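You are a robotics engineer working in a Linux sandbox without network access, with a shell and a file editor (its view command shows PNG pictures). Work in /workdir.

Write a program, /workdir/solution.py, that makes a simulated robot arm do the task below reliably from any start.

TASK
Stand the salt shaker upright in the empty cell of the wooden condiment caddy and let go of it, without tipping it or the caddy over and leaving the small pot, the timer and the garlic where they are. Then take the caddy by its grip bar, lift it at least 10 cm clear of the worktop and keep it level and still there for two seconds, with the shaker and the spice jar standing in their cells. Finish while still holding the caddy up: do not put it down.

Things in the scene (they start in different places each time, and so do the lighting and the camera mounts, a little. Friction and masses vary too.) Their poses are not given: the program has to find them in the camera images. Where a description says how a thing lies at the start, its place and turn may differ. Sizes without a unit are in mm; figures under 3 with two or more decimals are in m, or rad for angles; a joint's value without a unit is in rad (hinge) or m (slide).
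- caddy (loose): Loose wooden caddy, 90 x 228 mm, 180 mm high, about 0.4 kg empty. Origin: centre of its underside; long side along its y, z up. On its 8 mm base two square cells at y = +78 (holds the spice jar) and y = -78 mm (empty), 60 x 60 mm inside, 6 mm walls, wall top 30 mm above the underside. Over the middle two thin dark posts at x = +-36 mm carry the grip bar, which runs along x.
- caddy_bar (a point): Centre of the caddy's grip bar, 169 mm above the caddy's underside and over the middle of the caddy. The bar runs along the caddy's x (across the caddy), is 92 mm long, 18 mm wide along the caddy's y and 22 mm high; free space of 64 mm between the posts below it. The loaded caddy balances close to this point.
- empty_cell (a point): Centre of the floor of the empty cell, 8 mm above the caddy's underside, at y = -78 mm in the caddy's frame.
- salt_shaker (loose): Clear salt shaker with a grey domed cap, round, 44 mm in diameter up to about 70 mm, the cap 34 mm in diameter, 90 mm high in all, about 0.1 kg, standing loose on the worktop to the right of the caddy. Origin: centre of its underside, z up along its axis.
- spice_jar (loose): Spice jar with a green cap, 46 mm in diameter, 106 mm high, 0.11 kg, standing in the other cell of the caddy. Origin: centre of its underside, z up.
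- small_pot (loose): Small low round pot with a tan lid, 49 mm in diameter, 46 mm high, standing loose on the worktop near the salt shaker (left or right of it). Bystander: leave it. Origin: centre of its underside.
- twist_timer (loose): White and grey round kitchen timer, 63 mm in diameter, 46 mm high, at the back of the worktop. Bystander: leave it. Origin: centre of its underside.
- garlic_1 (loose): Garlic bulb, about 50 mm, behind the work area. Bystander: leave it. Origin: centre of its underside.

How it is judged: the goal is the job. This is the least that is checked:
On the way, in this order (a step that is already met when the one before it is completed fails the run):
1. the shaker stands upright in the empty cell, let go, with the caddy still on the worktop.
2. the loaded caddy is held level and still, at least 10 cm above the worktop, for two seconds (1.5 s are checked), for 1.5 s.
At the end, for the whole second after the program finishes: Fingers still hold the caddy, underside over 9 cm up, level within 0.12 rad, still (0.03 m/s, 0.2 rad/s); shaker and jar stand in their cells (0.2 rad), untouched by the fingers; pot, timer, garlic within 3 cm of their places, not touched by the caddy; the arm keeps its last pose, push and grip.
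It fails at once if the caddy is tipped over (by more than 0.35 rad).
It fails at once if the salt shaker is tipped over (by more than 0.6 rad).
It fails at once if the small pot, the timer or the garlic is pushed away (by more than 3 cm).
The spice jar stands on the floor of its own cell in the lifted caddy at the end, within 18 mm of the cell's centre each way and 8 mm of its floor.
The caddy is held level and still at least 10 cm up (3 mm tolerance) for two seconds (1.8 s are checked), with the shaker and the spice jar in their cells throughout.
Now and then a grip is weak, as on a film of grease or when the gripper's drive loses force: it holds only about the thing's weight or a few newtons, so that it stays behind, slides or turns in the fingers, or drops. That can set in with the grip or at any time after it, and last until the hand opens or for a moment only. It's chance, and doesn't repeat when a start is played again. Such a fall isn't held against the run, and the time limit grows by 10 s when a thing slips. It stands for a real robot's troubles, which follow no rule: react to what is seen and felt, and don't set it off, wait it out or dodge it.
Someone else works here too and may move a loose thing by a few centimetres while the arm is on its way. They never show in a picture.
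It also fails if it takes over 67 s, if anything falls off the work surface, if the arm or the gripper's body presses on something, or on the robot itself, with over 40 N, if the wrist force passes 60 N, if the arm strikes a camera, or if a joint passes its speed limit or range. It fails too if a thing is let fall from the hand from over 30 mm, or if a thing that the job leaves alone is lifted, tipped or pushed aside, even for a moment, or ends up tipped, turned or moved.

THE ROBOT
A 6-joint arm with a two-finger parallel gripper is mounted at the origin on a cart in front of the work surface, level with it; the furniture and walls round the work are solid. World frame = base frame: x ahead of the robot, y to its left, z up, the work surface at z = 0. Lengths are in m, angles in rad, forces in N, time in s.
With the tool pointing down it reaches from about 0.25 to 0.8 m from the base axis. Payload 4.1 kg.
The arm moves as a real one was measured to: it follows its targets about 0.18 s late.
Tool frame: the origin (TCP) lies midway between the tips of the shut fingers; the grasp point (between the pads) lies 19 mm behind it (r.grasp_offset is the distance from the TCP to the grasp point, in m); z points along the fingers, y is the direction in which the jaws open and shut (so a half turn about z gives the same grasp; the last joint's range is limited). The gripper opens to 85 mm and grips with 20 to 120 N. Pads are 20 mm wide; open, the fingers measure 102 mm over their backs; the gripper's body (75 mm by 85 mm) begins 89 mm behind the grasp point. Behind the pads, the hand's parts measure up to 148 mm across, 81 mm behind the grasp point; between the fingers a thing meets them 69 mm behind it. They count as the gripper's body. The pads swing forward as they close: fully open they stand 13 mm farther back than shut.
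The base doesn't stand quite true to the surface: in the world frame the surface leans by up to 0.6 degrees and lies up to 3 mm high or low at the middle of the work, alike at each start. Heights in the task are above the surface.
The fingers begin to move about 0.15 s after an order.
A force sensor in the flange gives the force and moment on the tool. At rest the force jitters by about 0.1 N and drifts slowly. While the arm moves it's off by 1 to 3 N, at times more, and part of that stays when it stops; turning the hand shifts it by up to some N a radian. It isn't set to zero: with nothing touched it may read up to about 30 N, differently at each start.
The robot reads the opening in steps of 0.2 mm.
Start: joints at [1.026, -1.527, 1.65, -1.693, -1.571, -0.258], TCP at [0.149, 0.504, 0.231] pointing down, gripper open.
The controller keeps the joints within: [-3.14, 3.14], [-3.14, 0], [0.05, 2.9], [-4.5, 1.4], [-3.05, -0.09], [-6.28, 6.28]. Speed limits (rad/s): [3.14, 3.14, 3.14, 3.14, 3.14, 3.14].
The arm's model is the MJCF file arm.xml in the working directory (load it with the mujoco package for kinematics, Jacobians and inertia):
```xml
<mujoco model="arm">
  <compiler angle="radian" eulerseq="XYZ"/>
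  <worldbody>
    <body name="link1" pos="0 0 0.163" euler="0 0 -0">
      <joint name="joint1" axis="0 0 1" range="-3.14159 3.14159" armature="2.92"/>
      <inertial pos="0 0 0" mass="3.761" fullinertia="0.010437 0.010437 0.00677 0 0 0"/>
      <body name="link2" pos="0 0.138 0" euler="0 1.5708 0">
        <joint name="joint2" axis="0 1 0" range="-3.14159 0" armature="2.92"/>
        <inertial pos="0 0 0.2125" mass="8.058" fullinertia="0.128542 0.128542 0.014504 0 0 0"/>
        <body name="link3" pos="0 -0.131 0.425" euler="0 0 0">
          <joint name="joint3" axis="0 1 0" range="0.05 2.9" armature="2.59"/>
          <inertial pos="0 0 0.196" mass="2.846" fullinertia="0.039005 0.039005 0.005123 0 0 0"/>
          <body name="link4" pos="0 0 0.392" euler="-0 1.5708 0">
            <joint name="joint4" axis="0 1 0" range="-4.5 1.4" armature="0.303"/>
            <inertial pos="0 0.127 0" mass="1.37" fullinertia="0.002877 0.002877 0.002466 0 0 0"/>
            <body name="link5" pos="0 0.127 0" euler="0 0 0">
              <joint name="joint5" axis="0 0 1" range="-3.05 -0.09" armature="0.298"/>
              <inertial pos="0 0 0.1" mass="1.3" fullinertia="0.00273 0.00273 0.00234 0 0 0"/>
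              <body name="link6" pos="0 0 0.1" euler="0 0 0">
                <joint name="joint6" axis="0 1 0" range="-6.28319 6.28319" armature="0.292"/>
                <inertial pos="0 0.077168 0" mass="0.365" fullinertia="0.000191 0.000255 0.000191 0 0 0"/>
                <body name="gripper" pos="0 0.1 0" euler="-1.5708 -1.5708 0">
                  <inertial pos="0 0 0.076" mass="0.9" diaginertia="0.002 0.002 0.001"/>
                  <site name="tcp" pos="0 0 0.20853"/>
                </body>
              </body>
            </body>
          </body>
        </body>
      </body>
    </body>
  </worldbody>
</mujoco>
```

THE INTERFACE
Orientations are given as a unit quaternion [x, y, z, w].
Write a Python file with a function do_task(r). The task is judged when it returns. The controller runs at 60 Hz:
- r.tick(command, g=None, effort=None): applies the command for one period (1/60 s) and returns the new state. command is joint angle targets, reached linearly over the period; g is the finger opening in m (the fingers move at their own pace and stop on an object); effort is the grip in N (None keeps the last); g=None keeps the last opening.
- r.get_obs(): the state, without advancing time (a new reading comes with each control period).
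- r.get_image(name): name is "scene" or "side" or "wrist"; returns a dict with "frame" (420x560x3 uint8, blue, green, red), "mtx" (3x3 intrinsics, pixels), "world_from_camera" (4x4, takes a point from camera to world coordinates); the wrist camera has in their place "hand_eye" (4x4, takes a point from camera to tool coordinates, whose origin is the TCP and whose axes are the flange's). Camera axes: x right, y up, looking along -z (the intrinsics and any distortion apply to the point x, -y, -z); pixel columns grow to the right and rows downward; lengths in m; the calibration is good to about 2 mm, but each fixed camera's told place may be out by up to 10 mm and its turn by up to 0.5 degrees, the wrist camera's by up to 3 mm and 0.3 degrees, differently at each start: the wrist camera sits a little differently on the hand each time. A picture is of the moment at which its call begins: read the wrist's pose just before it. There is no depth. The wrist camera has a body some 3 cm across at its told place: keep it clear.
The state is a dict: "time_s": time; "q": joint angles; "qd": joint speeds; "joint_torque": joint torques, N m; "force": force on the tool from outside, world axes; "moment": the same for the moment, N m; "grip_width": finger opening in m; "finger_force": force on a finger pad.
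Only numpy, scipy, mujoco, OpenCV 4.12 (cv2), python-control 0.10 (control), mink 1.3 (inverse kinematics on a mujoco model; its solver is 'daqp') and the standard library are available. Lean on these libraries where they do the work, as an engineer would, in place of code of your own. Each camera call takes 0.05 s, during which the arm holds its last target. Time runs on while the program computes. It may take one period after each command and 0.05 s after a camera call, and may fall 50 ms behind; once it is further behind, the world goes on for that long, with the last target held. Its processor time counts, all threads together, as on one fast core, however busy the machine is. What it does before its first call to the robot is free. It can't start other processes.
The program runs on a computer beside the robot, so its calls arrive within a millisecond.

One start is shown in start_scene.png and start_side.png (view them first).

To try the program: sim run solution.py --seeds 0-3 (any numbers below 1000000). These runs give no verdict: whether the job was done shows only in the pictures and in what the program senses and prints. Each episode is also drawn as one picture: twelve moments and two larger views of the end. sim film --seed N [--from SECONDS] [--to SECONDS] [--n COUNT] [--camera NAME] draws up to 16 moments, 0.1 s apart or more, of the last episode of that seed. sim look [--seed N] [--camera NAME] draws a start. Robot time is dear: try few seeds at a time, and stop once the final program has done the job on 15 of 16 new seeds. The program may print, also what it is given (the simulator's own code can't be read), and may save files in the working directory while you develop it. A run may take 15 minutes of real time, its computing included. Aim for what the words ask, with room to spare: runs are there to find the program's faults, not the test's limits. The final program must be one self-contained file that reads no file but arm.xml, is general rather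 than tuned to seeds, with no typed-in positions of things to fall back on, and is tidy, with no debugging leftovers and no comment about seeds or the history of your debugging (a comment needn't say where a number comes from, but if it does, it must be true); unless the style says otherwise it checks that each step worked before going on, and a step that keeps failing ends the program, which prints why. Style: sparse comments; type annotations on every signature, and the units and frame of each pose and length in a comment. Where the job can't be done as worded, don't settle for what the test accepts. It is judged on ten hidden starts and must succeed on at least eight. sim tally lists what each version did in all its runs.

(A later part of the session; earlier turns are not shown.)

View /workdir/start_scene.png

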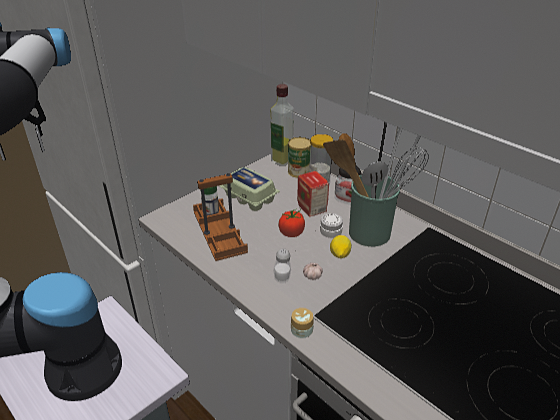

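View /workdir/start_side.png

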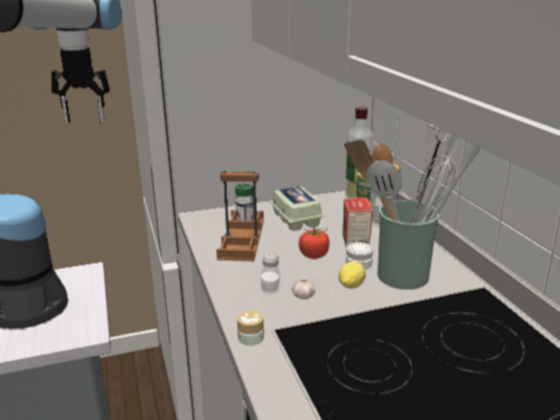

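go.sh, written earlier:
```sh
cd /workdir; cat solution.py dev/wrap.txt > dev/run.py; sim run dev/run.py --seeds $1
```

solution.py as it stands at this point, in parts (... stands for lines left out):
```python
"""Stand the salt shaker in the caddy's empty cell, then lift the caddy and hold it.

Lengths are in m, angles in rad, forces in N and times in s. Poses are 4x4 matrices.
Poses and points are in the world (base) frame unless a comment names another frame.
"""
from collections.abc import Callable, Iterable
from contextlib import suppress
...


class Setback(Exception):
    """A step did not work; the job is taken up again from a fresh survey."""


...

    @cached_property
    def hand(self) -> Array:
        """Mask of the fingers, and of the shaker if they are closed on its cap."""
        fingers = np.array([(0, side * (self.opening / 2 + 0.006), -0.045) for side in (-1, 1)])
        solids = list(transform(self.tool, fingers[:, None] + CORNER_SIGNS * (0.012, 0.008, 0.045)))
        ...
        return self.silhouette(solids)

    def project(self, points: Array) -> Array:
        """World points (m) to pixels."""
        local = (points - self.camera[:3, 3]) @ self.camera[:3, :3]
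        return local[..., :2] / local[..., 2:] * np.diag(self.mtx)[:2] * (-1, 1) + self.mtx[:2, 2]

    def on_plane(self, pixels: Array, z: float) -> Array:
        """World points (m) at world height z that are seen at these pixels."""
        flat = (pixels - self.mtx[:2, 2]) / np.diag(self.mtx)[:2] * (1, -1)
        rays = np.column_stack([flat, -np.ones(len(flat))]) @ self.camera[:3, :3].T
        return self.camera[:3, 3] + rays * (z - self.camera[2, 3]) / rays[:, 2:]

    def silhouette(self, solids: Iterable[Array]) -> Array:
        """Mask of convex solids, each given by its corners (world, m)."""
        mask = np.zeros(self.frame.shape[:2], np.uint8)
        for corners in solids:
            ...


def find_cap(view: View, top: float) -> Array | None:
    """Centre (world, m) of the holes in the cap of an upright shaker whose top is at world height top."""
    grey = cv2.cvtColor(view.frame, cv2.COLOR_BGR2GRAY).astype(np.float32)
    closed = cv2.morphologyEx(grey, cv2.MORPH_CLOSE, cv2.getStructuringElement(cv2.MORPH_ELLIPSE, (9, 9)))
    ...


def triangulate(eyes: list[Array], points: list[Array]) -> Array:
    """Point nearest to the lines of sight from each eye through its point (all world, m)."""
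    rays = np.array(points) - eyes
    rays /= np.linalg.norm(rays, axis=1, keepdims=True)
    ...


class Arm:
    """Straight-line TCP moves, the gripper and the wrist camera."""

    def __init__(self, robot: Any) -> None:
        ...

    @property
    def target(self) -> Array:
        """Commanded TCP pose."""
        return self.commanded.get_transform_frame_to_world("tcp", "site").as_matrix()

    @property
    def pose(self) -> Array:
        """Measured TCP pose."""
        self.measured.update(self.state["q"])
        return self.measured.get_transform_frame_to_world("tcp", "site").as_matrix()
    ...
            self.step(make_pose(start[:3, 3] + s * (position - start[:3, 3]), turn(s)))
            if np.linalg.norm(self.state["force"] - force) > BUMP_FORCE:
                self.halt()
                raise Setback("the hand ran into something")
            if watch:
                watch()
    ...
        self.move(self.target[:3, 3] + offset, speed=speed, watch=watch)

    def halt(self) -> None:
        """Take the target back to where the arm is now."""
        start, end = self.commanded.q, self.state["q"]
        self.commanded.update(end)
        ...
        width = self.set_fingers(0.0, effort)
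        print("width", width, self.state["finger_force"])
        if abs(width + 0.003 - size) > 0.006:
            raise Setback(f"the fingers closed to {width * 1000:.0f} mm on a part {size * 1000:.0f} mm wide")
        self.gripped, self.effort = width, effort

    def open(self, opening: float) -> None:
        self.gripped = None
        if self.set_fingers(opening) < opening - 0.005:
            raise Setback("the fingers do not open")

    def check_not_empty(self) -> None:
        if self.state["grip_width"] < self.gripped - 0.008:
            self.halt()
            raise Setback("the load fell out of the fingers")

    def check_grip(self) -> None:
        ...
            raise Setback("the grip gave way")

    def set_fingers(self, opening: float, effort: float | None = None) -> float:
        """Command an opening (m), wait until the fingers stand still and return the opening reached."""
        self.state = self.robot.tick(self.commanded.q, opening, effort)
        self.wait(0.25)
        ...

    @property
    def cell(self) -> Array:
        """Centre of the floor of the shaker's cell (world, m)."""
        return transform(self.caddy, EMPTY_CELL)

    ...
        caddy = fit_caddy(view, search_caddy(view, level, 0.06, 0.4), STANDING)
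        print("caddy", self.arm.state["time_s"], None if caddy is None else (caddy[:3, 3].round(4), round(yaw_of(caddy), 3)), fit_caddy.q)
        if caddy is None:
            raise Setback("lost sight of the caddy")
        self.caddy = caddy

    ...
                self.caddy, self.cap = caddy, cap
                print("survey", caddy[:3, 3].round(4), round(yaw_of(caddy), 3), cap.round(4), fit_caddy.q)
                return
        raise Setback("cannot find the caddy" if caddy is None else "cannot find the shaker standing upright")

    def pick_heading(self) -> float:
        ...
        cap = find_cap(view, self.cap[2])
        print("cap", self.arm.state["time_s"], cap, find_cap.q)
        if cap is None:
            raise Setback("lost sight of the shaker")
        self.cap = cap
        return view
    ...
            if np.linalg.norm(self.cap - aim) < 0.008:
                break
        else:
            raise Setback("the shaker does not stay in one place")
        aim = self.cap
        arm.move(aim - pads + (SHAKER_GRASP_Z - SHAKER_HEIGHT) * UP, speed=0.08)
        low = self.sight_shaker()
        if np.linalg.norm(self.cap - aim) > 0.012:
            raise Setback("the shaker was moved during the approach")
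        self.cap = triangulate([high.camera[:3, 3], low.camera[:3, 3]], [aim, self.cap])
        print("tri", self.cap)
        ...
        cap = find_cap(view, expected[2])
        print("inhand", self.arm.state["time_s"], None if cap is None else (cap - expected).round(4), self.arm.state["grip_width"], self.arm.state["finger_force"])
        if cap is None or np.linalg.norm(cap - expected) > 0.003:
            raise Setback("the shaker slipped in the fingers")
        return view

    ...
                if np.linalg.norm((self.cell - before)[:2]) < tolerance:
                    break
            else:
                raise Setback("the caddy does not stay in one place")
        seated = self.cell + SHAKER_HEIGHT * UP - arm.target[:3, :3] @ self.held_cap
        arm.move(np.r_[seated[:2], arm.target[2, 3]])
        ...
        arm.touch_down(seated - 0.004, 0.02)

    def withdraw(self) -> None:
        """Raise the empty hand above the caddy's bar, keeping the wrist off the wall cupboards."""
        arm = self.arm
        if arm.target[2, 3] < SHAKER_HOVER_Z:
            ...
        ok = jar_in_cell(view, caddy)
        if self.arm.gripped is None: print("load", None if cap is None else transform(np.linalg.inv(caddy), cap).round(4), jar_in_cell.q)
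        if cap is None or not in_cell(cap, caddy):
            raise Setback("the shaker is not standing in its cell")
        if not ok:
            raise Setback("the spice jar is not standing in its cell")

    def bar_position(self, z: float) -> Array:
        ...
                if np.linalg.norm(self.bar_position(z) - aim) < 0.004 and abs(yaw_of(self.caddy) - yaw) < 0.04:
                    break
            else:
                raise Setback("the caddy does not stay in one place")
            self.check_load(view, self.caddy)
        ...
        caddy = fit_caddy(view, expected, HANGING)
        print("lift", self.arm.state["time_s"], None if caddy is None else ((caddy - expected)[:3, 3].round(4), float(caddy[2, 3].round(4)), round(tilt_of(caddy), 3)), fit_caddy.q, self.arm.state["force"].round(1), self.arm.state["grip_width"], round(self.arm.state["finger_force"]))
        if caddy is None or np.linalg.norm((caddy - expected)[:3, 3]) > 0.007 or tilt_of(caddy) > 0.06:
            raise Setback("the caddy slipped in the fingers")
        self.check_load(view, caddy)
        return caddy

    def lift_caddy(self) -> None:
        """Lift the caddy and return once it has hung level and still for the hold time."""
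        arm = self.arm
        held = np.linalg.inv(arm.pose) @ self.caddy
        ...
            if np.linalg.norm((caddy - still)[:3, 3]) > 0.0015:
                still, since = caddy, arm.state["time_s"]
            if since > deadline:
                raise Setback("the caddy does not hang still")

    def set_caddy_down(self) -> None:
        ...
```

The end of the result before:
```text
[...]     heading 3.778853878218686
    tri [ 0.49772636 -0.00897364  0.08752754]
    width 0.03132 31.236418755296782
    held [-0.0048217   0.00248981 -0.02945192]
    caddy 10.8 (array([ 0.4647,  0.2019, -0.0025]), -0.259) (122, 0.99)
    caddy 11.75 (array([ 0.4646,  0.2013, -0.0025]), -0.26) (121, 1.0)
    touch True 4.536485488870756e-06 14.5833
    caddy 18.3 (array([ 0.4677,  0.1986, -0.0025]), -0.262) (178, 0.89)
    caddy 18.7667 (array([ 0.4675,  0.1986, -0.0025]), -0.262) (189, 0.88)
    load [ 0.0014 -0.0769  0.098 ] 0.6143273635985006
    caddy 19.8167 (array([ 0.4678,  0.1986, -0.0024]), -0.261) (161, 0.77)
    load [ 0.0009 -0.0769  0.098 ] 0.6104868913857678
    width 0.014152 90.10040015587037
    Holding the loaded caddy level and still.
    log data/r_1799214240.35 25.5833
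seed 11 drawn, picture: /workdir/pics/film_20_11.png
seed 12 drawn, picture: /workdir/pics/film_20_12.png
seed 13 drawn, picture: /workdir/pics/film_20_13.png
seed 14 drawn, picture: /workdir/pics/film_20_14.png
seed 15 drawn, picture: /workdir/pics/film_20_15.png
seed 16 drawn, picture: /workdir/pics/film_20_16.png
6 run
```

```bash
cd /workdir; grep -E "lift" out.txt | head -8; cat > dev/t5.py <<'E'
import sys;sys.path.insert(0,'.')
import glob,pickle,time,numpy as np,cv2
from solution import *
np.set_printoptions(precision=4,suppress=True,linewidth=150)
def load(n): return [View(v['frame'],v['K'],v['T'],v['tool'],v['opening']) for v in pickle.load(open(f'data/r_{n}.pkl','rb'))]
for n,h in [('1799214212.15',.00286),('1799214203.05',.00169),('1799214200.54',.00475),('1799214201.02',.00258),('1799214241.08',-.0001),('1799214240.35',.00249),('1799214076.80',-.0004)]:
    W=load(n);out=[]
    for w in W[:3]:
        t=View(w.frame,w.mtx,np.linalg.inv(w.tool)@w.camera,np.eye(4),w.opening)
        off=np.arange(-.008,.008,.0001);r=[]
        for s in(-1,1):
            P=np.array(list(product(np.linspace(-.005,.005,10),s*(w.opening/2+off),[-.013]))).reshape(10,-1,3)
            pr=np.log(sample(w.frame.max(axis=2).astype(float),t.project(P),0)+20).mean(0)
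            from scipy.ndimage import gaussian_filter1d as G
            r.append(off[G(pr,3,order=1).argmin()])
        out.append(((r[1]-r[0])/2,r[0]+r[1]))
    print(h,np.array(out).ravel())
W=load('1799214212.15');w=W[9]
c=make_pose([0.4457,0.1807,-0.0044],Rotation.from_euler('z',-.474))
S=3;big=cv2.resize(w.frame,None,fx=S,fy=S,interpolation=cv2.INTER_CUBIC)
for q in w.project(transform(c,WOOD_EDGES)): cv2.circle(big,tuple(map(int,np.round((q+.5)*S-.5))),1,(255,0,0),-1)
cv2.imwrite('m.png',big)
E
python dev/t5.py
```

View /workdir/m.png

```text
    lift 21.025 (array([ 0.0007,  0.0014, -0.014 ]), -0.0044, 0.012) (139, 0.77) [-12.1   9.9 -13.5] 0.01276 89
    lift 29.4083 (array([ 0.0014,  0.0008, -0.0012]), 0.0086, 0.006) (141, 0.75) [-12.5   9.7 -15.3] 0.014384000000000001 89
    lift 31.2583 (array([ 0.0015,  0.0008, -0.0012]), 0.1186, 0.007) (135, 0.75) [-12.5   9.8 -15.5] 0.014384000000000001 89
    lift 31.4083 (array([ 0.0015,  0.0008, -0.0013]), 0.1187, 0.008) (132, 0.74) [-12.5  10.1 -15.7] 0.014384000000000001 89
    lift 31.5583 (array([ 0.0015,  0.0008, -0.0012]), 0.1188, 0.008) (133, 0.74) [-12.5  10.2 -16. ] 0.014384000000000001 89
    lift 31.7083 (array([ 0.0015,  0.0008, -0.0012]), 0.1188, 0.008) (137, 0.76) [-12.4  10.1 -15.8] 0.014384000000000001 89
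    lift 31.8583 (array([ 0.0014,  0.0008, -0.0012]), 0.1188, 0.008) (134, 0.75) [-12.5  10.1 -15.9] 0.014384000000000001 89
    lift 32.0083 (array([ 0.0015,  0.0008, -0.0012]), 0.1188, 0.014) (134, 0.75) [-12.3  10.1 -15.7] 0.014384000000000001 89
0.00286 [ 0.0032 -0.      0.0032 -0.      0.0032 -0.    ]
0.00169 [0.0018 0.0015 0.0018 0.0015 0.0018 0.0015]
0.00475 [0.0038 0.001  0.0038 0.001  0.0038 0.0011]
0.00258 [0.0027 0.0005 0.0027 0.0005 0.0027 0.0005]
-0.0001 [-0.0006  0.0011 -0.0006  0.0012 -0.0006  0.0011]
0.00249 [0.0017 0.001  0.0017 0.0011 0.0017 0.0011]
-0.0004 [ 0.0001 -0.0002  0.0001 -0.0002  0.0001 -0.0002]
```

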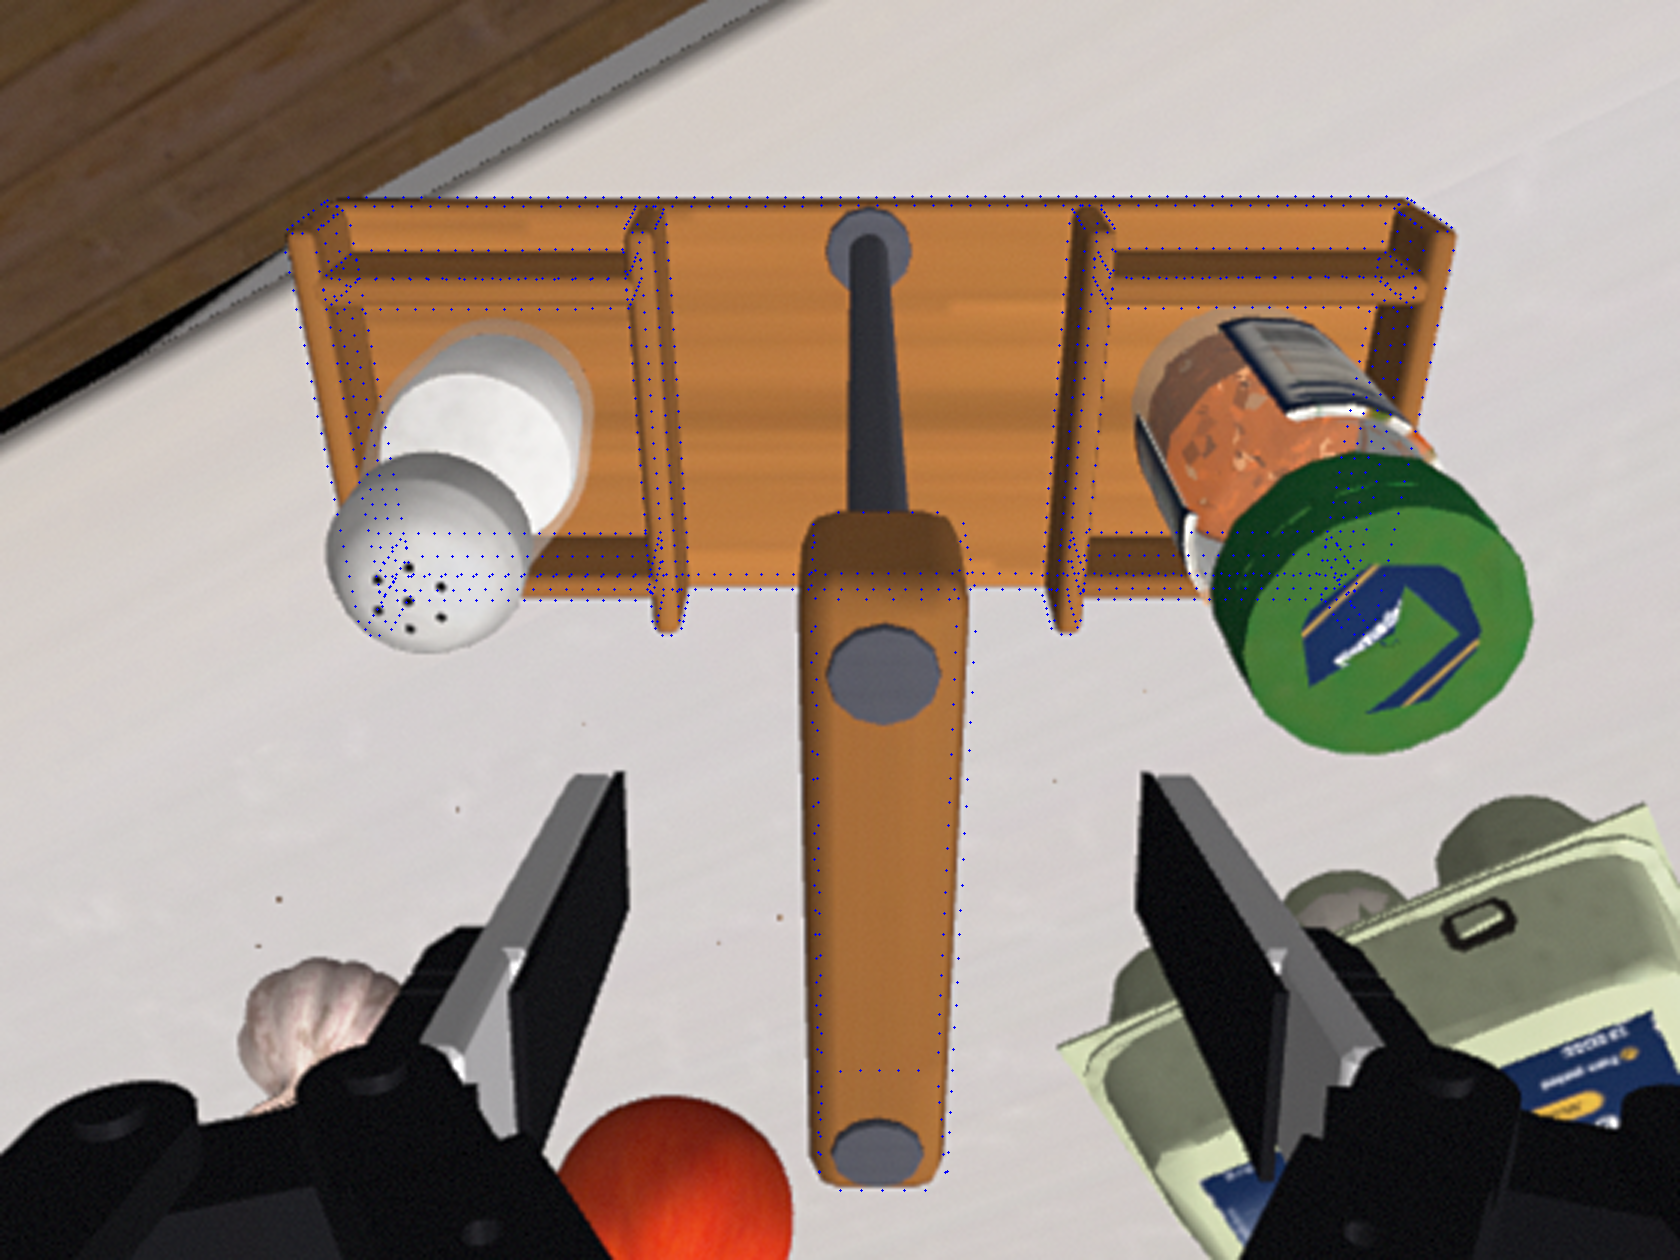

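```bash
cd /workdir; cp solution.py dev/v1.py; cat > solution.py <<'E'
"""Stand the salt shaker in the caddy's empty cell, then lift the caddy and hold it.

Lengths are in m, angles in rad, forces in N and times in s. Poses are 4x4 matrices.
Poses and points are in the world (base) frame unless a comment names another frame.
"""
from collections.abc import Callable, Iterable
from dataclasses import dataclass
from functools import cached_property
from itertools import product
from typing import Any

import cv2
import mink
import mujoco
import numpy as np
from scipy.ndimage import gaussian_filter1d, map_coordinates
from scipy.optimize import least_squares
from scipy.spatial import cKDTree
from scipy.spatial.transform import Rotation, Slerp

Array = np.ndarray

cv2.setNumThreads(1)

RATE = 60  # Hz
UP = np.array([0.0, 0.0, 1.0])
CORNER_SIGNS = np.array(list(product((-1, 1), repeat=3)))

# Shaker, m.
SHAKER_RADIUS = 0.022
SHAKER_HEIGHT = 0.090
CAP_DIAMETER = 0.034
HOLE_RING = 0.006  # radius of the ring of six holes round the cap's centre hole

# Caddy: m, caddy frame.
EMPTY_CELL = np.array([0.0, -0.078, 0.008])
JAR_TOP = np.array([0.0, 0.078, 0.114])
BAR = np.array([0.0, 0.0, 0.169])
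BAR_WIDTH = 0.018
WALL_TOP = 0.030
WOOD_BOXES = np.array(  # centre and half sizes of the base, the bar and the cell walls
    [[(0, 0, 0.004), (0.045, 0.114, 0.004)], [BAR, (0.045, 0.0085, 0.0105)]]
    + [[(0, y, 0.019), (0.045, 0.003, 0.011)] for y in (-0.111, -0.045, 0.045, 0.111)]
    + [[(x, y, 0.019), (0.003, 0.030, 0.011)] for x in (-0.033, 0.033) for y in (-0.078, 0.078)]
)
WOOD_CORNERS = WOOD_BOXES[:, :1] + CORNER_SIGNS * WOOD_BOXES[:, 1:]
WOOD_EDGES = np.vstack([  # points about 4 mm apart along the edges of the boxes
    np.linspace(box[i], box[i | bit], int(np.linalg.norm(box[i] - box[i | bit]) / 0.004) + 3)[1:-1]
    for box in WOOD_CORNERS for i in range(8) for bit in (1, 2, 4) if not i & bit
])

# Shift (m) and turn (rad) of the caddy, in its frame, that cost a fit as much as one pixel of misfit.
FIRST_SIGHT = np.array([0.02, 0.02, 0.002, 0.001, 0.001, 0.1])
STANDING = np.array([0.02, 0.02, 0.0002, 0.001, 0.001, 0.1])
HANGING = np.array([0.01, 0.005, 0.01, 0.05, 0.05, 0.05])

# Furniture and viewpoints: m, world frame.
WORKTOP_FRONT = 0.36  # x; the floor seen beyond this edge has the caddy's colour
WRIST_LIMIT = 0.53  # greatest x of the raised wrist that keeps it off the wall cupboards
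CORNER_VIA = np.array([0.20, 0.28, 0.30])  # TCP waypoint round the tall cabinet
VIEWPOINTS = np.array([[0.41, 0.03, 0.30], [0.41, 0.15, 0.28], [0.42, -0.08, 0.24]])  # TCP

# The hand leans towards its camera side. Its heading is the direction of that side about world z.
LEAN = 0.28
PICK_HEADING = np.pi + 0.35
CELL_HEADING = 1.5 * np.pi - 0.55  # from the caddy's x; keeps the hand off the bar
MAX_HEADING = 1.5 * np.pi - 0.35  # keeps the wrist off the wall cupboards

# Hand: m, tool frame.
WRIST = np.array([0.0, 0.0, -0.309])
CAP_IN_HAND = np.array([-0.005, 0.0, -0.0295])  # the pads hold the cap, as the glass below it tapers
BAR_IN_HAND = np.array([0.0, 0.0, -0.025])
OPEN = 0.085
OPEN_TIP_Z = -0.013
PAD_GIVE = 0.003  # a gripped thing reads this much narrower than it is

# Heights above the worktop, m.
SHAKER_HOVER_Z = 0.125  # TCP
BAR_HOVER_Z = 0.210  # TCP
CARRY_Z = 0.062  # shaker's underside; clears the pot and the garlic
LIFT_Z = 0.125  # caddy's underside

SHAKER_GRIP, BAR_GRIP = 30.0, 90.0
BUMP_FORCE, TOUCH_FORCE = 15.0, 4.0
MAX_JOINT_SPEED = 2.0  # rad/s
HOLD_TIME = 2.5
ATTEMPTS = 5


class Setback(Exception):
    """A step did not work; the job is taken up again from a fresh survey."""


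def make_pose(position: Array, rotation: Rotation) -> Array:
    pose = np.eye(4)
    pose[:3, :3] = rotation.as_matrix()
    pose[:3, 3] = position
    return pose


def transform(pose: Array, points: Array) -> Array:
    return points @ pose[:3, :3].T + pose[:3, 3]


def yaw_of(pose: Array) -> float:
    return float(np.arctan2(pose[1, 0], pose[0, 0]))


def tilt_of(pose: Array) -> float:
    return float(np.arccos(min(pose[2, 2], 1.0)))


def hand_rotation(heading: float) -> Rotation:
    return Rotation.from_euler("ZYX", [heading, LEAN, np.pi])


def triangulate(eyes: Array, points: Array) -> Array:
    """Point nearest to the lines of sight from each eye through its point (all world, m)."""
    rays = (points - eyes) / np.linalg.norm(points - eyes, axis=1, keepdims=True)
    across = np.eye(3) - rays[:, :, None] * rays[:, None]
    return np.linalg.solve(across.sum(axis=0), np.einsum("nij,nj->i", across, eyes))


def shaker_hull(cap: Array) -> Array:
    """Points (world, m) that enclose the upright shaker whose top is at cap."""
    angles = np.linspace(0, 2 * np.pi, 16)
    ring = np.column_stack([np.cos(angles), np.sin(angles), np.zeros(16)])
    return cap + np.vstack([ring * CAP_DIAMETER / 2, ring * (SHAKER_RADIUS + 0.003) - SHAKER_HEIGHT * UP])


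def sample(image: Array, pixels: Array, outside: float, order: int = 1) -> Array:
    return map_coordinates(image, [pixels[..., 1], pixels[..., 0]], order=order, cval=outside)


@dataclass
class View:
    """A wrist picture with the state of the hand when it was taken."""

    frame: Array
    mtx: Array
    camera: Array  # world from camera
    tool: Array  # world from tool
    opening: float  # m

    @cached_property
    def wood(self) -> Array:
        return cv2.inRange(cv2.cvtColor(self.frame, cv2.COLOR_BGR2HSV), (7, 95, 25), (18, 255, 255)) // 255

    @cached_property
    def green(self) -> Array:
        return cv2.inRange(cv2.cvtColor(self.frame, cv2.COLOR_BGR2HSV), (45, 90, 25), (85, 255, 255)) // 255

    @cached_property
    def hand(self) -> Array:
        """Mask of the fingers, and of the shaker if they are closed on its cap."""
        fingers = np.array([(0, side * (self.opening / 2 + 0.006), -0.045) for side in (-1, 1)])  # tool, m
        solids = list(transform(self.tool, fingers[:, None] + CORNER_SIGNS * (0.012, 0.008, 0.045)))
        if abs(self.opening + PAD_GIVE - CAP_DIAMETER) < 0.006:
            solids.append(shaker_hull(transform(self.tool, CAP_IN_HAND)))
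        return self.silhouette(solids)

    def project(self, points: Array) -> Array:
        """World points (m) to pixels."""
        local = (points - self.camera[:3, 3]) @ self.camera[:3, :3]
        return local[..., :2] / local[..., 2:] * np.diag(self.mtx)[:2] * (-1, 1) + self.mtx[:2, 2]

    def on_plane(self, pixels: Array, z: float) -> Array:
        """World points (m) at world height z that are seen at these pixels."""
        flat = (pixels - self.mtx[:2, 2]) / np.diag(self.mtx)[:2] * (1, -1)
        rays = np.column_stack([flat, -np.ones(len(flat))]) @ self.camera[:3, :3].T
        return self.camera[:3, 3] + rays * (z - self.camera[2, 3]) / rays[:, 2:]

    def silhouette(self, solids: Iterable[Array]) -> Array:
        """Mask of convex solids, each given by its corners (world, m)."""
        mask = np.zeros(self.frame.shape[:2], np.uint8)
        for corners in solids:
            hull = cv2.convexHull(np.round(self.project(corners) * 16).astype(np.int32))
            cv2.fillConvexPoly(mask, hull, 1, shift=4)
        return mask


def sideways_error(view: View) -> float:
    """How far (m) along the tool's y the open fingertips appear from their true place; 0 if unclear."""
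    brightness = np.log(view.frame.max(axis=2) + 20.0)
    offsets = np.arange(-0.008, 0.008, 0.0001)
    edges = []
    for side in (-1, 1):
        scan = product(np.linspace(-0.005, 0.005, 10), side * (view.opening / 2 + offsets), [OPEN_TIP_Z])
        profile = sample(brightness, view.project(transform(view.tool, np.array(list(scan)))), 0.0)
        edges.append(offsets[gaussian_filter1d(profile.reshape(10, -1).mean(axis=0), 3, order=1).argmin()])
    return (edges[1] - edges[0]) / 2 if abs(sum(edges)) < 0.004 else 0.0


def find_cap(view: View, top: float) -> Array | None:
    """Centre (world, m) of the holes in the cap of an upright shaker whose top is at world height top."""
    grey = cv2.cvtColor(view.frame, cv2.COLOR_BGR2GRAY)
    closed = cv2.morphologyEx(grey, cv2.MORPH_CLOSE, cv2.getStructuringElement(cv2.MORPH_ELLIPSE, (9, 9)))
    darkness = (closed - grey) / (closed + 1.0) * (closed > 60)
    best, best_error = None, 0.2
    for threshold in (0.12, 0.2, 0.3):
        _, _, stats, centres = cv2.connectedComponentsWithStats((darkness > threshold).astype(np.uint8))
        spots = view.on_plane(centres[stats[:, 2:4].max(axis=1) <= 9], top)
        if len(spots) < 7:
            continue
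        nearest = cKDTree(spots).query(spots, k=7)[1]
        offsets = (spots[nearest[:, 1:]] - spots[:, None]) @ np.array([1, 1j, 0])
        turn = np.angle((offsets**6).sum(axis=1)) / 6
        radius = np.abs(offsets).mean(axis=1)
        hexagon = radius[:, None] * np.exp(1j * (turn[:, None] + np.arange(6) * np.pi / 3))
        error = np.abs(hexagon[:, :, None] - offsets[:, None]).min(axis=2).mean(axis=1) / radius
        error[np.abs(radius / HOLE_RING - 1) > 0.25] = np.inf
        if error.min() < best_error:
            best, best_error = spots[nearest[error.argmin()]].mean(axis=0), error.min()
    return best


def search_caddy(view: View, centre: Array, yaw: float, reach: float, turn: float) -> Array:
    """Rough pose of the standing caddy within reach (m) of centre (world, m) and turn (rad) of yaw."""
    base = list(product(np.linspace(-0.039, 0.039, 5), np.linspace(-0.108, 0.108, 13), [0.012]))
    bar = BAR + np.outer(np.linspace(-0.04, 0.04, 12), (1, 0, 0))
    around = [(x, y, 0.012) for x, y in product(np.linspace(-0.06, 0.06, 7), np.linspace(-0.13, 0.13, 14))
              if abs(x) > 0.05 or abs(y) > 0.12]
    points = np.vstack([base, bar, around])  # caddy frame, m
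    weights = np.r_[np.ones(len(base) + len(bar)), -np.ones(len(around))]
    vote = cv2.GaussianBlur(view.wood.astype(np.float32), (0, 0), 3) - 0.3
    vote[view.hand > 0] = 0
    steps = np.arange(-reach, reach + 1e-6, 0.01)
    origins = centre + np.array(list(product(steps, steps, [0.0])))
    origins = origins[origins[:, 0] > WORKTOP_FRONT + 0.02]
    rotations = Rotation.from_rotvec(np.outer(yaw + np.arange(-turn, turn + 1e-6, 0.1), UP))
    scores = np.array([sample(vote, view.project(origins[:, None] + rotation.apply(points)), 0.0, 0) @ weights
                       for rotation in rotations])
    best_rotation, best_origin = np.unravel_index(scores.argmax(), scores.shape)
    return make_pose(origins[best_origin], rotations[int(best_rotation)])


def fit_caddy(view: View, guess: Array, slack: Array) -> Array | None:
    """Caddy pose near the guessed one whose outline matches the wood in the picture, or None."""
    outward = cv2.distanceTransform(1 - view.wood, cv2.DIST_L2, 5) - cv2.distanceTransform(view.wood, cv2.DIST_L2, 5)
    outward -= 0.5 * np.sign(outward) + 0.6  # blurred edge pixels fail the colour test
    shaker = view.silhouette([shaker_hull(transform(guess, EMPTY_CELL + SHAKER_HEIGHT * UP))])
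    hidden = view.hand | view.green | shaker | ((view.frame.max(axis=2) < 70) & (view.wood == 0))
    hidden = cv2.dilate(cv2.erode(hidden, np.ones((3, 3))), np.ones((9, 9)))

    def moved(change: Array) -> Array:
        rotation = Rotation.from_rotvec(change[3:])
        return guess @ make_pose(change[:3] + BAR - rotation.apply(BAR), rotation)

    def misfit(change: Array, points: Array) -> Array:
        return sample(outward, view.project(transform(moved(change), points)), 0.0)

    def residuals(change: Array, points: Array, scale: float) -> Array:
        return np.r_[scale * np.arctan(misfit(change, points) / scale), change / slack]

    change = np.zeros(6)
    for scale in (5.0, 2.5, 1.0, 1.0):  # pixels
        depth = cv2.distanceTransform(view.silhouette(transform(moved(change), WOOD_CORNERS)), cv2.DIST_L2, 3)
        pixels = view.project(transform(moved(change), WOOD_EDGES))
        outline = WOOD_EDGES[(sample(depth[8:-8, 8:-8], pixels - 8, 9.0) < 1.3) & (sample(hidden, pixels, 1, 0) == 0)]
        if len(outline) < 40:
            return None
        change = least_squares(residuals, change, x_scale=slack, max_nfev=12, args=(outline, scale)).x
    matched = np.mean(np.abs(misfit(change, outline)) < 2.0)
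    plausible = np.linalg.norm(change[:3]) < 0.03 and np.linalg.norm(change[3:]) < 0.3
    return moved(change) if plausible and matched > 0.6 else None


def shaker_stands_at(view: View, floor: Array) -> bool:
    """Whether the shaker is seen upright with its underside at floor (world, m)."""
    cap = find_cap(view, floor[2] + SHAKER_HEIGHT)
    return cap is not None and bool(np.linalg.norm((cap - floor)[:2]) < 0.014)


def check_load(view: View, caddy: Array) -> None:
    if not shaker_stands_at(view, transform(caddy, EMPTY_CELL)):
        raise Setback("the shaker is not standing in its cell")
    lid = view.silhouette([transform(caddy, JAR_TOP + CORNER_SIGNS * (0.02, 0.02, 0.002))])
    if (view.green & lid).sum() < 0.25 * lid.sum():
        raise Setback("the spice jar is not standing in its cell")


class Arm:
    """Straight-line TCP moves, the gripper and the wrist camera."""

    def __init__(self, robot: Any) -> None:
        model = mujoco.MjModel.from_xml_path("arm.xml")
        self.commanded, self.measured = mink.Configuration(model), mink.Configuration(model)
        self.task = mink.FrameTask("tcp", "site", position_cost=1.0, orientation_cost=0.3)
        self.robot = robot
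        self.state = robot.get_obs()
        self.commanded.update(self.state["q"])
        self.gripped: float | None = None  # opening (m) at which the fingers took hold
        self.camera_fix = np.eye(4)  # correction of the told camera pose, tool frame
        self.camera_fix[1, 3] = -sideways_error(self.snap())

    @property
    def target(self) -> Array:
        """Commanded TCP pose."""
        return self.commanded.get_transform_frame_to_world("tcp", "site").as_matrix()

    @property
    def pose(self) -> Array:
        """Measured TCP pose."""
        self.measured.update(self.state["q"])
        return self.measured.get_transform_frame_to_world("tcp", "site").as_matrix()

    @property
    def holding(self) -> bool:
        return self.gripped is not None and self.state["grip_width"] > self.gripped - 0.008

    def wait(self, duration: float) -> None:
        for _ in range(round(duration * RATE)):
            self.state = self.robot.tick(self.commanded.q)

    def settle(self) -> None:
        self.wait(0.2)
        for _ in range(RATE // 2):
            if np.abs(self.state["qd"]).max() < 0.008:
                break
            self.wait(1 / RATE)

    def send(self, start: Array) -> None:
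        """Take the joint targets from start (rad) to the commanded ones within the speed limit."""
        periods = int(np.abs(self.commanded.q - start).max() * RATE / MAX_JOINT_SPEED) + 1
        for q in np.linspace(start, self.commanded.q, periods + 1)[1:]:
            self.state = self.robot.tick(q)

    def step(self, pose: Array) -> None:
        """Command a nearby TCP pose."""
        start = self.commanded.q
        self.task.set_target(mink.SE3.from_matrix(pose))
        for _ in range(2):
            self.commanded.integrate_inplace(mink.solve_ik(self.commanded, [self.task], 1.0, "daqp", 1e-8), 1.0)
        self.send(start)

    def halt(self) -> None:
        """Take the target back to where the arm is now."""
        start = self.commanded.q
        self.commanded.update(self.state["q"])
        self.send(start)

    def move(self, position: Array, heading: float | None = None, speed: float = 0.2,
             watch: Callable[[], None] | None = None) -> None:
        """Move the TCP to position (world, m) at a mean speed (m/s), calling watch every period."""
        start, force = self.target, self.state["force"]
        first = Rotation.from_matrix(start[:3, :3])
        last = first if heading is None else hand_rotation(heading)
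        turn = Slerp([0, 1], Rotation.concatenate([first, last]))
        distance = np.linalg.norm(position - start[:3, 3])
        duration = max(distance / speed, (first.inv() * last).magnitude() / 0.8, 2.5 * np.sqrt(distance), 0.2)
        for u in np.linspace(0, 1, int(duration * RATE) + 1)[1:]:
            share = min(u**3 * (10 - 15 * u + 6 * u**2), 1.0)
            self.step(make_pose(start[:3, 3] + share * (position - start[:3, 3]), turn(share)))
            if np.linalg.norm(self.state["force"] - force) > BUMP_FORCE:
                self.halt()
                raise Setback("the hand ran into something")
            if watch:
                watch()

    def move_to_height(self, z: float, speed: float, watch: Callable[[], None] | None = None) -> None:
        """Move the TCP straight up or down to world height z (m)."""
        self.move(np.r_[self.target[:2, 3], z], speed=speed, watch=watch)

    def touch_down(self, lowest: float, speed: float) -> None:
        """Lower the load at speed (m/s) until it is borne or lost or the TCP is at world height lowest (m)."""
        pose, forces = self.target, [self.state["force"][2]]
        for _ in range(int(((pose[2, 3] - lowest) / speed + 0.3) * RATE)):
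            pose[2, 3] = max(pose[2, 3] - speed / RATE, lowest)
            self.step(pose)
            forces.append(self.state["force"][2])
            if forces[-1] - np.median(forces[-40:]) > TOUCH_FORCE or not self.holding:
                self.halt()
                return

    def set_fingers(self, opening: float, effort: float | None = None) -> float:
        """Command an opening (m), wait until the fingers stand still and return the opening reached."""
        self.state = self.robot.tick(self.commanded.q, opening, effort)
        self.wait(0.25)
        for _ in range(25):
            before = self.state["grip_width"]
            self.wait(0.1)
            if abs(self.state["grip_width"] - before) < 0.0003:
                break
        return self.state["grip_width"]

    def grip(self, size: float, effort: float) -> None:
        """Close the fingers on a part of the given size (m)."""
        width = self.set_fingers(0.0, effort)
        if abs(width + PAD_GIVE - size) > 0.006:
            raise Setback(f"the fingers closed to {width * 1000:.0f} mm on a part {size * 1000:.0f} mm wide")
        self.gripped = width

    def release(self, opening: float) -> None:
        self.gripped = None
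        if self.set_fingers(opening) < opening - 0.005:
            raise Setback("the fingers do not open")

    def check_holding(self) -> None:
        if not self.holding:
            raise Setback("the load fell out of the fingers")

    def check_firm(self) -> None:
        if abs(self.state["grip_width"] - self.gripped) > 0.001:
            raise Setback("the load is sliding out of the fingers")

    def snap(self) -> View:
        self.state = self.robot.get_obs()
        tool, image = self.pose, self.robot.get_image("wrist")
        camera = tool @ self.camera_fix @ image["hand_eye"]
        return View(image["frame"], image["mtx"], camera, tool, self.state["grip_width"])

    def look(self) -> View:
        self.settle()
        return self.snap()


class Job:
    """The steps of the task and what is known of the scene."""

    def __init__(self, robot: Any) -> None:
        self.arm = Arm(robot)
        self.caddy = np.eye(4)  # pose of the caddy as last seen standing
        self.cap = np.zeros(3)  # top of the shaker as last seen standing (world, m)
        self.held_cap = CAP_IN_HAND  # top of the gripped shaker (tool frame, m)

    @property
    def cell(self) -> Array:
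        """Centre of the floor of the shaker's cell (world, m)."""
        return transform(self.caddy, EMPTY_CELL)

    @property
    def cell_heading(self) -> float:
        return min(yaw_of(self.caddy) + CELL_HEADING, MAX_HEADING)

    @property
    def bar_grasp(self) -> Array:
        """TCP position (world, m) at which the pads hold the bar of the standing caddy."""
        return transform(self.caddy, BAR) - hand_rotation(yaw_of(self.caddy) + np.pi).apply(BAR_IN_HAND)

    def survey(self) -> bool:
        """Find the caddy and the shaker; return whether the shaker stands in its cell."""
        caddy = None
        for viewpoint in VIEWPOINTS:
            self.arm.move(viewpoint, np.pi, speed=0.25)
            view = self.arm.look()
            if caddy is None:
                left_half = view.on_plane(np.array([[0.75, 0.4]]) * view.frame.shape[1::-1], 0.0)[0]
                caddy = fit_caddy(view, search_caddy(view, left_half, 0.0, 0.14, 0.8), FIRST_SIGHT)
            if caddy is not None and (cap := find_cap(view, caddy[2, 3] + SHAKER_HEIGHT)) is not None:
                self.caddy, self.cap = caddy, cap
                return shaker_stands_at(view, self.cell)
        raise Setback("cannot find the caddy" if caddy is None else "cannot find the shaker standing upright")

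    def track_caddy(self, view: View) -> None:
        guess = search_caddy(view, self.caddy[:3, 3], yaw_of(self.caddy), 0.06, 0.4)
        caddy = fit_caddy(view, guess, STANDING)
        if caddy is None:
            raise Setback("lost sight of the caddy")
        self.caddy = caddy

    def track_shaker(self) -> View:
        view = self.arm.look()
        cap = find_cap(view, self.cap[2])
        if cap is None:
            raise Setback("lost sight of the shaker")
        self.cap = cap
        return view

    def pick_shaker(self) -> None:
        arm = self.arm
        near_caddy = np.linalg.norm((self.cap - self.cell)[:2]) < 0.05
        heading = self.cell_heading if near_caddy else PICK_HEADING
        to_tcp = -hand_rotation(heading).apply(CAP_IN_HAND)
        for _ in range(3):
            aim = self.cap
            arm.move(np.r_[(aim + to_tcp)[:2], SHAKER_HOVER_Z], heading)
            high = self.track_shaker()
            if np.linalg.norm(self.cap - aim) < 0.008:
                break
        else:
            raise Setback("the shaker does not stay in one place")
        aim = self.cap
        arm.move(aim + to_tcp, speed=0.08)
        low = self.track_shaker()
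        self.cap = triangulate(np.array([high.camera[:3, 3], low.camera[:3, 3]]), np.array([aim, self.cap]))
        if np.linalg.norm(self.cap - aim) > (0.035 if near_caddy else 0.012):
            raise Setback("the shaker was moved during the approach")
        arm.move(self.cap + to_tcp)
        arm.grip(CAP_DIAMETER, SHAKER_GRIP)
        self.held_cap = CAP_IN_HAND
        view = self.track_shaker()
        self.held_cap = transform(np.linalg.inv(view.tool), self.cap)
        arm.move_to_height(arm.target[2, 3] + CARRY_Z, 0.08, arm.check_firm)
        if self.measure_slide(arm.look()) > 0.002:
            raise Setback("the shaker slipped in the fingers")

    def measure_slide(self, view: View) -> float:
        """Update the gripped shaker's place in the hand; return how far (m) it has slid down."""
        self.arm.check_holding()
        expected, eye = transform(view.tool, self.held_cap), view.camera[:3, 3]
        seen = find_cap(view, expected[2])
        if seen is None:
            raise Setback("lost sight of the shaker in the hand")
        cap = triangulate(np.array([eye, expected + UP]), np.array([seen, expected]))
        if np.linalg.norm(cap - expected) > 0.02:
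            raise Setback("the shaker slipped in the fingers")
        self.held_cap = transform(np.linalg.inv(view.tool), cap)
        return expected[2] - cap[2]

    def carry_shaker(self, base: Array, heading: float | None = None) -> None:
        """Bring the gripped shaker's underside to base (world, m)."""
        arm = self.arm
        rotation = arm.target[:3, :3] if heading is None else hand_rotation(heading).as_matrix()
        arm.move(base + SHAKER_HEIGHT * UP - rotation @ self.held_cap, heading, 0.12, arm.check_holding)

    def stand_shaker(self, floor: Array) -> None:
        """Lower the shaker from just above floor (world, m) and let go once it stands there."""
        arm = self.arm
        arm.touch_down(floor[2] + SHAKER_HEIGHT - (arm.target[:3, :3] @ self.held_cap)[2] - 0.008, 0.015)
        if not shaker_stands_at(arm.look(), floor):
            raise Setback("the shaker did not come to stand where it was lowered")
        arm.release(0.07)

    def place_shaker(self) -> None:
        for height in (CARRY_Z, WALL_TOP + 0.008):
            for _ in range(3):
                aim = self.cell
                self.carry_shaker(aim + (height - EMPTY_CELL[2]) * UP, self.cell_heading)
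                view = self.arm.look()
                self.measure_slide(view)
                self.track_caddy(view)
                if np.linalg.norm((self.cell - aim)[:2]) < 0.004:
                    break
            else:
                raise Setback("the caddy does not stay in one place")
        self.carry_shaker(self.cell + (height - EMPTY_CELL[2]) * UP)
        self.stand_shaker(self.cell)

    def put_shaker_back(self) -> None:
        """Stand the gripped shaker where it was picked up."""
        floor = self.cap - SHAKER_HEIGHT * UP
        base = transform(self.arm.target, self.held_cap) - SHAKER_HEIGHT * UP
        if np.linalg.norm((base - floor)[:2]) > 0.01:
            self.carry_shaker(np.r_[base[:2], floor[2] + CARRY_Z])
            self.carry_shaker(floor + CARRY_Z * UP, PICK_HEADING)
        self.carry_shaker(np.r_[floor[:2], min(base[2], floor[2] + 0.02)])
        self.arm.settle()
        self.stand_shaker(floor)

    def withdraw(self) -> None:
        """Raise the empty hand above the caddy's bar, keeping the wrist off the wall cupboards."""
        arm = self.arm
        if arm.target[2, 3] < SHAKER_HOVER_Z:
            arm.move_to_height(SHAKER_HOVER_Z, 0.1)
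        x, y, z = arm.target[:3, 3]
        overreach = max(transform(arm.target, WRIST)[0] - WRIST_LIMIT, 0.0)
        arm.move(np.array([x - overreach, y, max(z, BAR_HOVER_Z)]))

    def grip_bar(self) -> None:
        arm = self.arm
        for hovering in (True, False):
            for _ in range(3):
                aim, yaw = self.bar_grasp, yaw_of(self.caddy)
                arm.move(np.r_[aim[:2], BAR_HOVER_Z] if hovering else aim, yaw + np.pi, speed=0.12)
                view = arm.look()
                self.track_caddy(view)
                shift = np.linalg.norm(self.bar_grasp - aim)
                if shift < (0.01 if hovering else 0.003) and abs(yaw_of(self.caddy) - yaw) < 0.04:
                    break
            else:
                raise Setback("the caddy does not stay in one place")
            check_load(view, self.caddy)
        arm.grip(BAR_WIDTH, BAR_GRIP)

    def check_hanging(self, held: Array) -> Array:
        """Pose of the gripped caddy, checked against held, its pose in the tool frame when gripped."""
        view = self.arm.snap()
        self.arm.check_firm()
        expected = view.tool @ held
        caddy = fit_caddy(view, expected, HANGING)
        if caddy is None or np.linalg.norm(transform(caddy, BAR) - transform(expected, BAR)) > 0.006:
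            raise Setback("the caddy slipped in the fingers")
        if tilt_of(caddy) > 0.06:
            raise Setback("the caddy does not hang level")
        check_load(view, caddy)
        return caddy

    def lift_caddy(self) -> None:
        """Lift the caddy and return once it has hung level and still for the hold time."""
        arm = self.arm
        held, grasp_z = np.linalg.inv(arm.pose) @ self.caddy, arm.target[2, 3]
        for height in (0.015, LIFT_Z):
            arm.move_to_height(grasp_z + height, 0.07, arm.check_firm)
            arm.settle()
            still = self.check_hanging(held)
        start = since = arm.state["time_s"]
        while arm.state["time_s"] - since < HOLD_TIME:
            arm.wait(0.1)
            caddy = self.check_hanging(held)
            if np.linalg.norm((caddy - still)[:3, 3]) > 0.002:
                still, since = caddy, arm.state["time_s"]
            if since - start > 2 * HOLD_TIME:
                raise Setback("the caddy does not hang still")

    def put_caddy_back(self) -> None:
        """Lower the gripped caddy to where it stood; it may hang up to 35 mm low in the fingers."""
        arm, grasp_z = self.arm, self.bar_grasp[2]
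        if arm.target[2, 3] > grasp_z + 0.038:
            arm.move_to_height(grasp_z + 0.038, 0.2, arm.check_holding)
        arm.settle()
        arm.touch_down(grasp_z, 0.02)

    def recover(self) -> None:
        """Put down whatever is still in the hand and get clear."""
        arm = self.arm
        if arm.holding and arm.gripped + PAD_GIVE > (BAR_WIDTH + CAP_DIAMETER) / 2:
            self.put_shaker_back()
        elif arm.holding:
            self.put_caddy_back()
        arm.release(OPEN)
        self.withdraw()

    def attempt(self) -> None:
        if not self.survey():
            self.pick_shaker()
            self.place_shaker()
            self.withdraw()
        self.grip_bar()
        self.lift_caddy()


def do_task(r: Any) -> None:
    job = Job(r)
    for number in range(1, ATTEMPTS + 1):
        try:
            if number == 1:
                job.arm.move(CORNER_VIA, 0.75 * np.pi, speed=0.25)
            else:
                job.recover()
            job.attempt()
        except Setback as setback:
            print(f"Attempt {number} stopped at {job.arm.state['time_s']:.1f} s: {setback}.")
        else:
            print("Done: the loaded caddy has hung level and still for the hold time and is still held.")
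            return
    print(f"Giving up after {ATTEMPTS} attempts.")
E
cat >> dev/wrap.txt <<'E'
np.set_printoptions(precision=4,suppress=True)
_se=sideways_error
def sideways_error(v):
    e=_se(v); print('side',round(e,4)); return e
_ss=shaker_stands_at
_n=[0]
def shaker_stands_at(v,f):
    c=find_cap(v,f[2]+.09); _n[0]+=1
    if _n[0] in (2,3) or c is None: print('stands',_V[-1]['t'],None if c is None else (c-f)[:2])
    return _ss(v,f)
_ms=Job.measure_slide
def _m(s,v):
    d=_ms(s,v); print('slide',_V[-1]['t'],round(d,4),s.held_cap); return d
Job.measure_slide=_m
_tc=Job.track_caddy
def _c(s,v):
    _tc(s,v); print('caddy',_V[-1]['t'],s.caddy[:3,3],round(yaw_of(s.caddy),3))
Job.track_caddy=_c
E
cat > dev/inject.txt <<'E'
_f={'a':1,'b':1}
_st=Job.stand_shaker
def _x(s,f):
    if _f['a']: _f['a']=0; raise Setback('INJECTED over the cell')
    _st(s,f)
Job.stand_shaker=_x
_ch=Job.check_hanging
def _y(s,h):
    c=_ch(s,h)
    if _f['b'] and c[2,3]>.1: _f['b']=0; raise Setback('INJECTED aloft')
    return c
Job.check_hanging=_y
E
cat solution.py dev/wrap.txt dev/inject.txt > dev/inj.py; sim run dev/inj.py --seeds 1; sh dev/go.sh 13
```

```text
seed 1: ran (76.95 s, 0.48 s of it while the program computed)
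  peaks (forces smoothed over 0.04 s; joint_speed as a share of its limit): {'wrist_N': 14.74, 'joint_speed': 0.58}
  printed:
    side 0.0
    slide 9.0917 0.0001 [-0.005   0.     -0.0291]
    slide 11.4583 -0.0 [-0.005   0.     -0.0291]
    caddy 11.4583 [ 0.5061  0.1543 -0.0033] 0.216
    slide 12.2417 -0.0 [-0.005   0.     -0.0291]
    caddy 12.2417 [ 0.5061  0.1545 -0.0034] 0.216
    Attempt 1 stopped at 12.5 s: INJECTED over the cell.
    stands 17.7417 [ 0.0002 -0.0001]
    stands 21.825 [-0.0487 -0.2467]
    Attempt 2 stopped at 26.1 s: the load is sliding out of the fingers.
    Attempt 3 stopped at 35.9 s: the load is sliding out of the fingers.
    slide 46.8417 0.0 [-0.005  -0.     -0.0291]
    slide 49.225 -0.0 [-0.005  -0.     -0.0291]
    caddy 49.225 [ 0.506   0.1543 -0.0032] 0.216
    slide 50.0417 0.0 [-0.005  -0.     -0.0291]
    caddy 50.0417 [ 0.5061  0.1545 -0.0033] 0.216
    caddy 56.3083 [ 0.5079  0.152  -0.0033] 0.216
    caddy 57.3917 [ 0.508   0.1522 -0.0033] 0.215
    Attempt 4 stopped at 60.6 s: INJECTED aloft.
    caddy 68.5167 [ 0.507   0.1515 -0.0034] 0.218
    caddy 69.6 [ 0.5072  0.1517 -0.0035] 0.217
    Done: the loaded caddy has hung level and still for the hold time and is still held.
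    log data/r_1799214645.74 75.4667
seed 1 drawn, picture: /workdir/pics/film_21_1.png
1 run
seed 13: ran (26.4 s, 0.13 s of it while the program computed)
  peaks (forces smoothed over 0.04 s; joint_speed as a share of its limit): {'wrist_N': 14.41, 'joint_speed': 0.6}; upsets: ['salt_shaker was moved 32 mm at 4.5 s']
  printed:
    side 0.0038
    slide 9.75 0.0001 [-0.0051  0.0003 -0.029 ]
    slide 11.1667 0.0001 [-0.005   0.0003 -0.029 ]
    caddy 11.1667 [ 0.5097  0.181  -0.0041] -0.059
    slide 11.9833 0.0 [-0.005   0.0003 -0.029 ]
    caddy 11.9833 [ 0.5099  0.1811 -0.004 ] -0.059
    stands 14.55 [0.0012 0.0016]
    caddy 18.1667 [ 0.5103  0.1798 -0.0038] -0.061
    stands 18.1667 [-0.0003  0.0018]
    caddy 19.2333 [ 0.5106  0.1798 -0.0036] -0.061
    Done: the loaded caddy has hung level and still for the hold time and is still held.
    log data/r_1799214694.71 25.0
seed 13 drawn, picture: /workdir/pics/film_22_13.png
1 run
```

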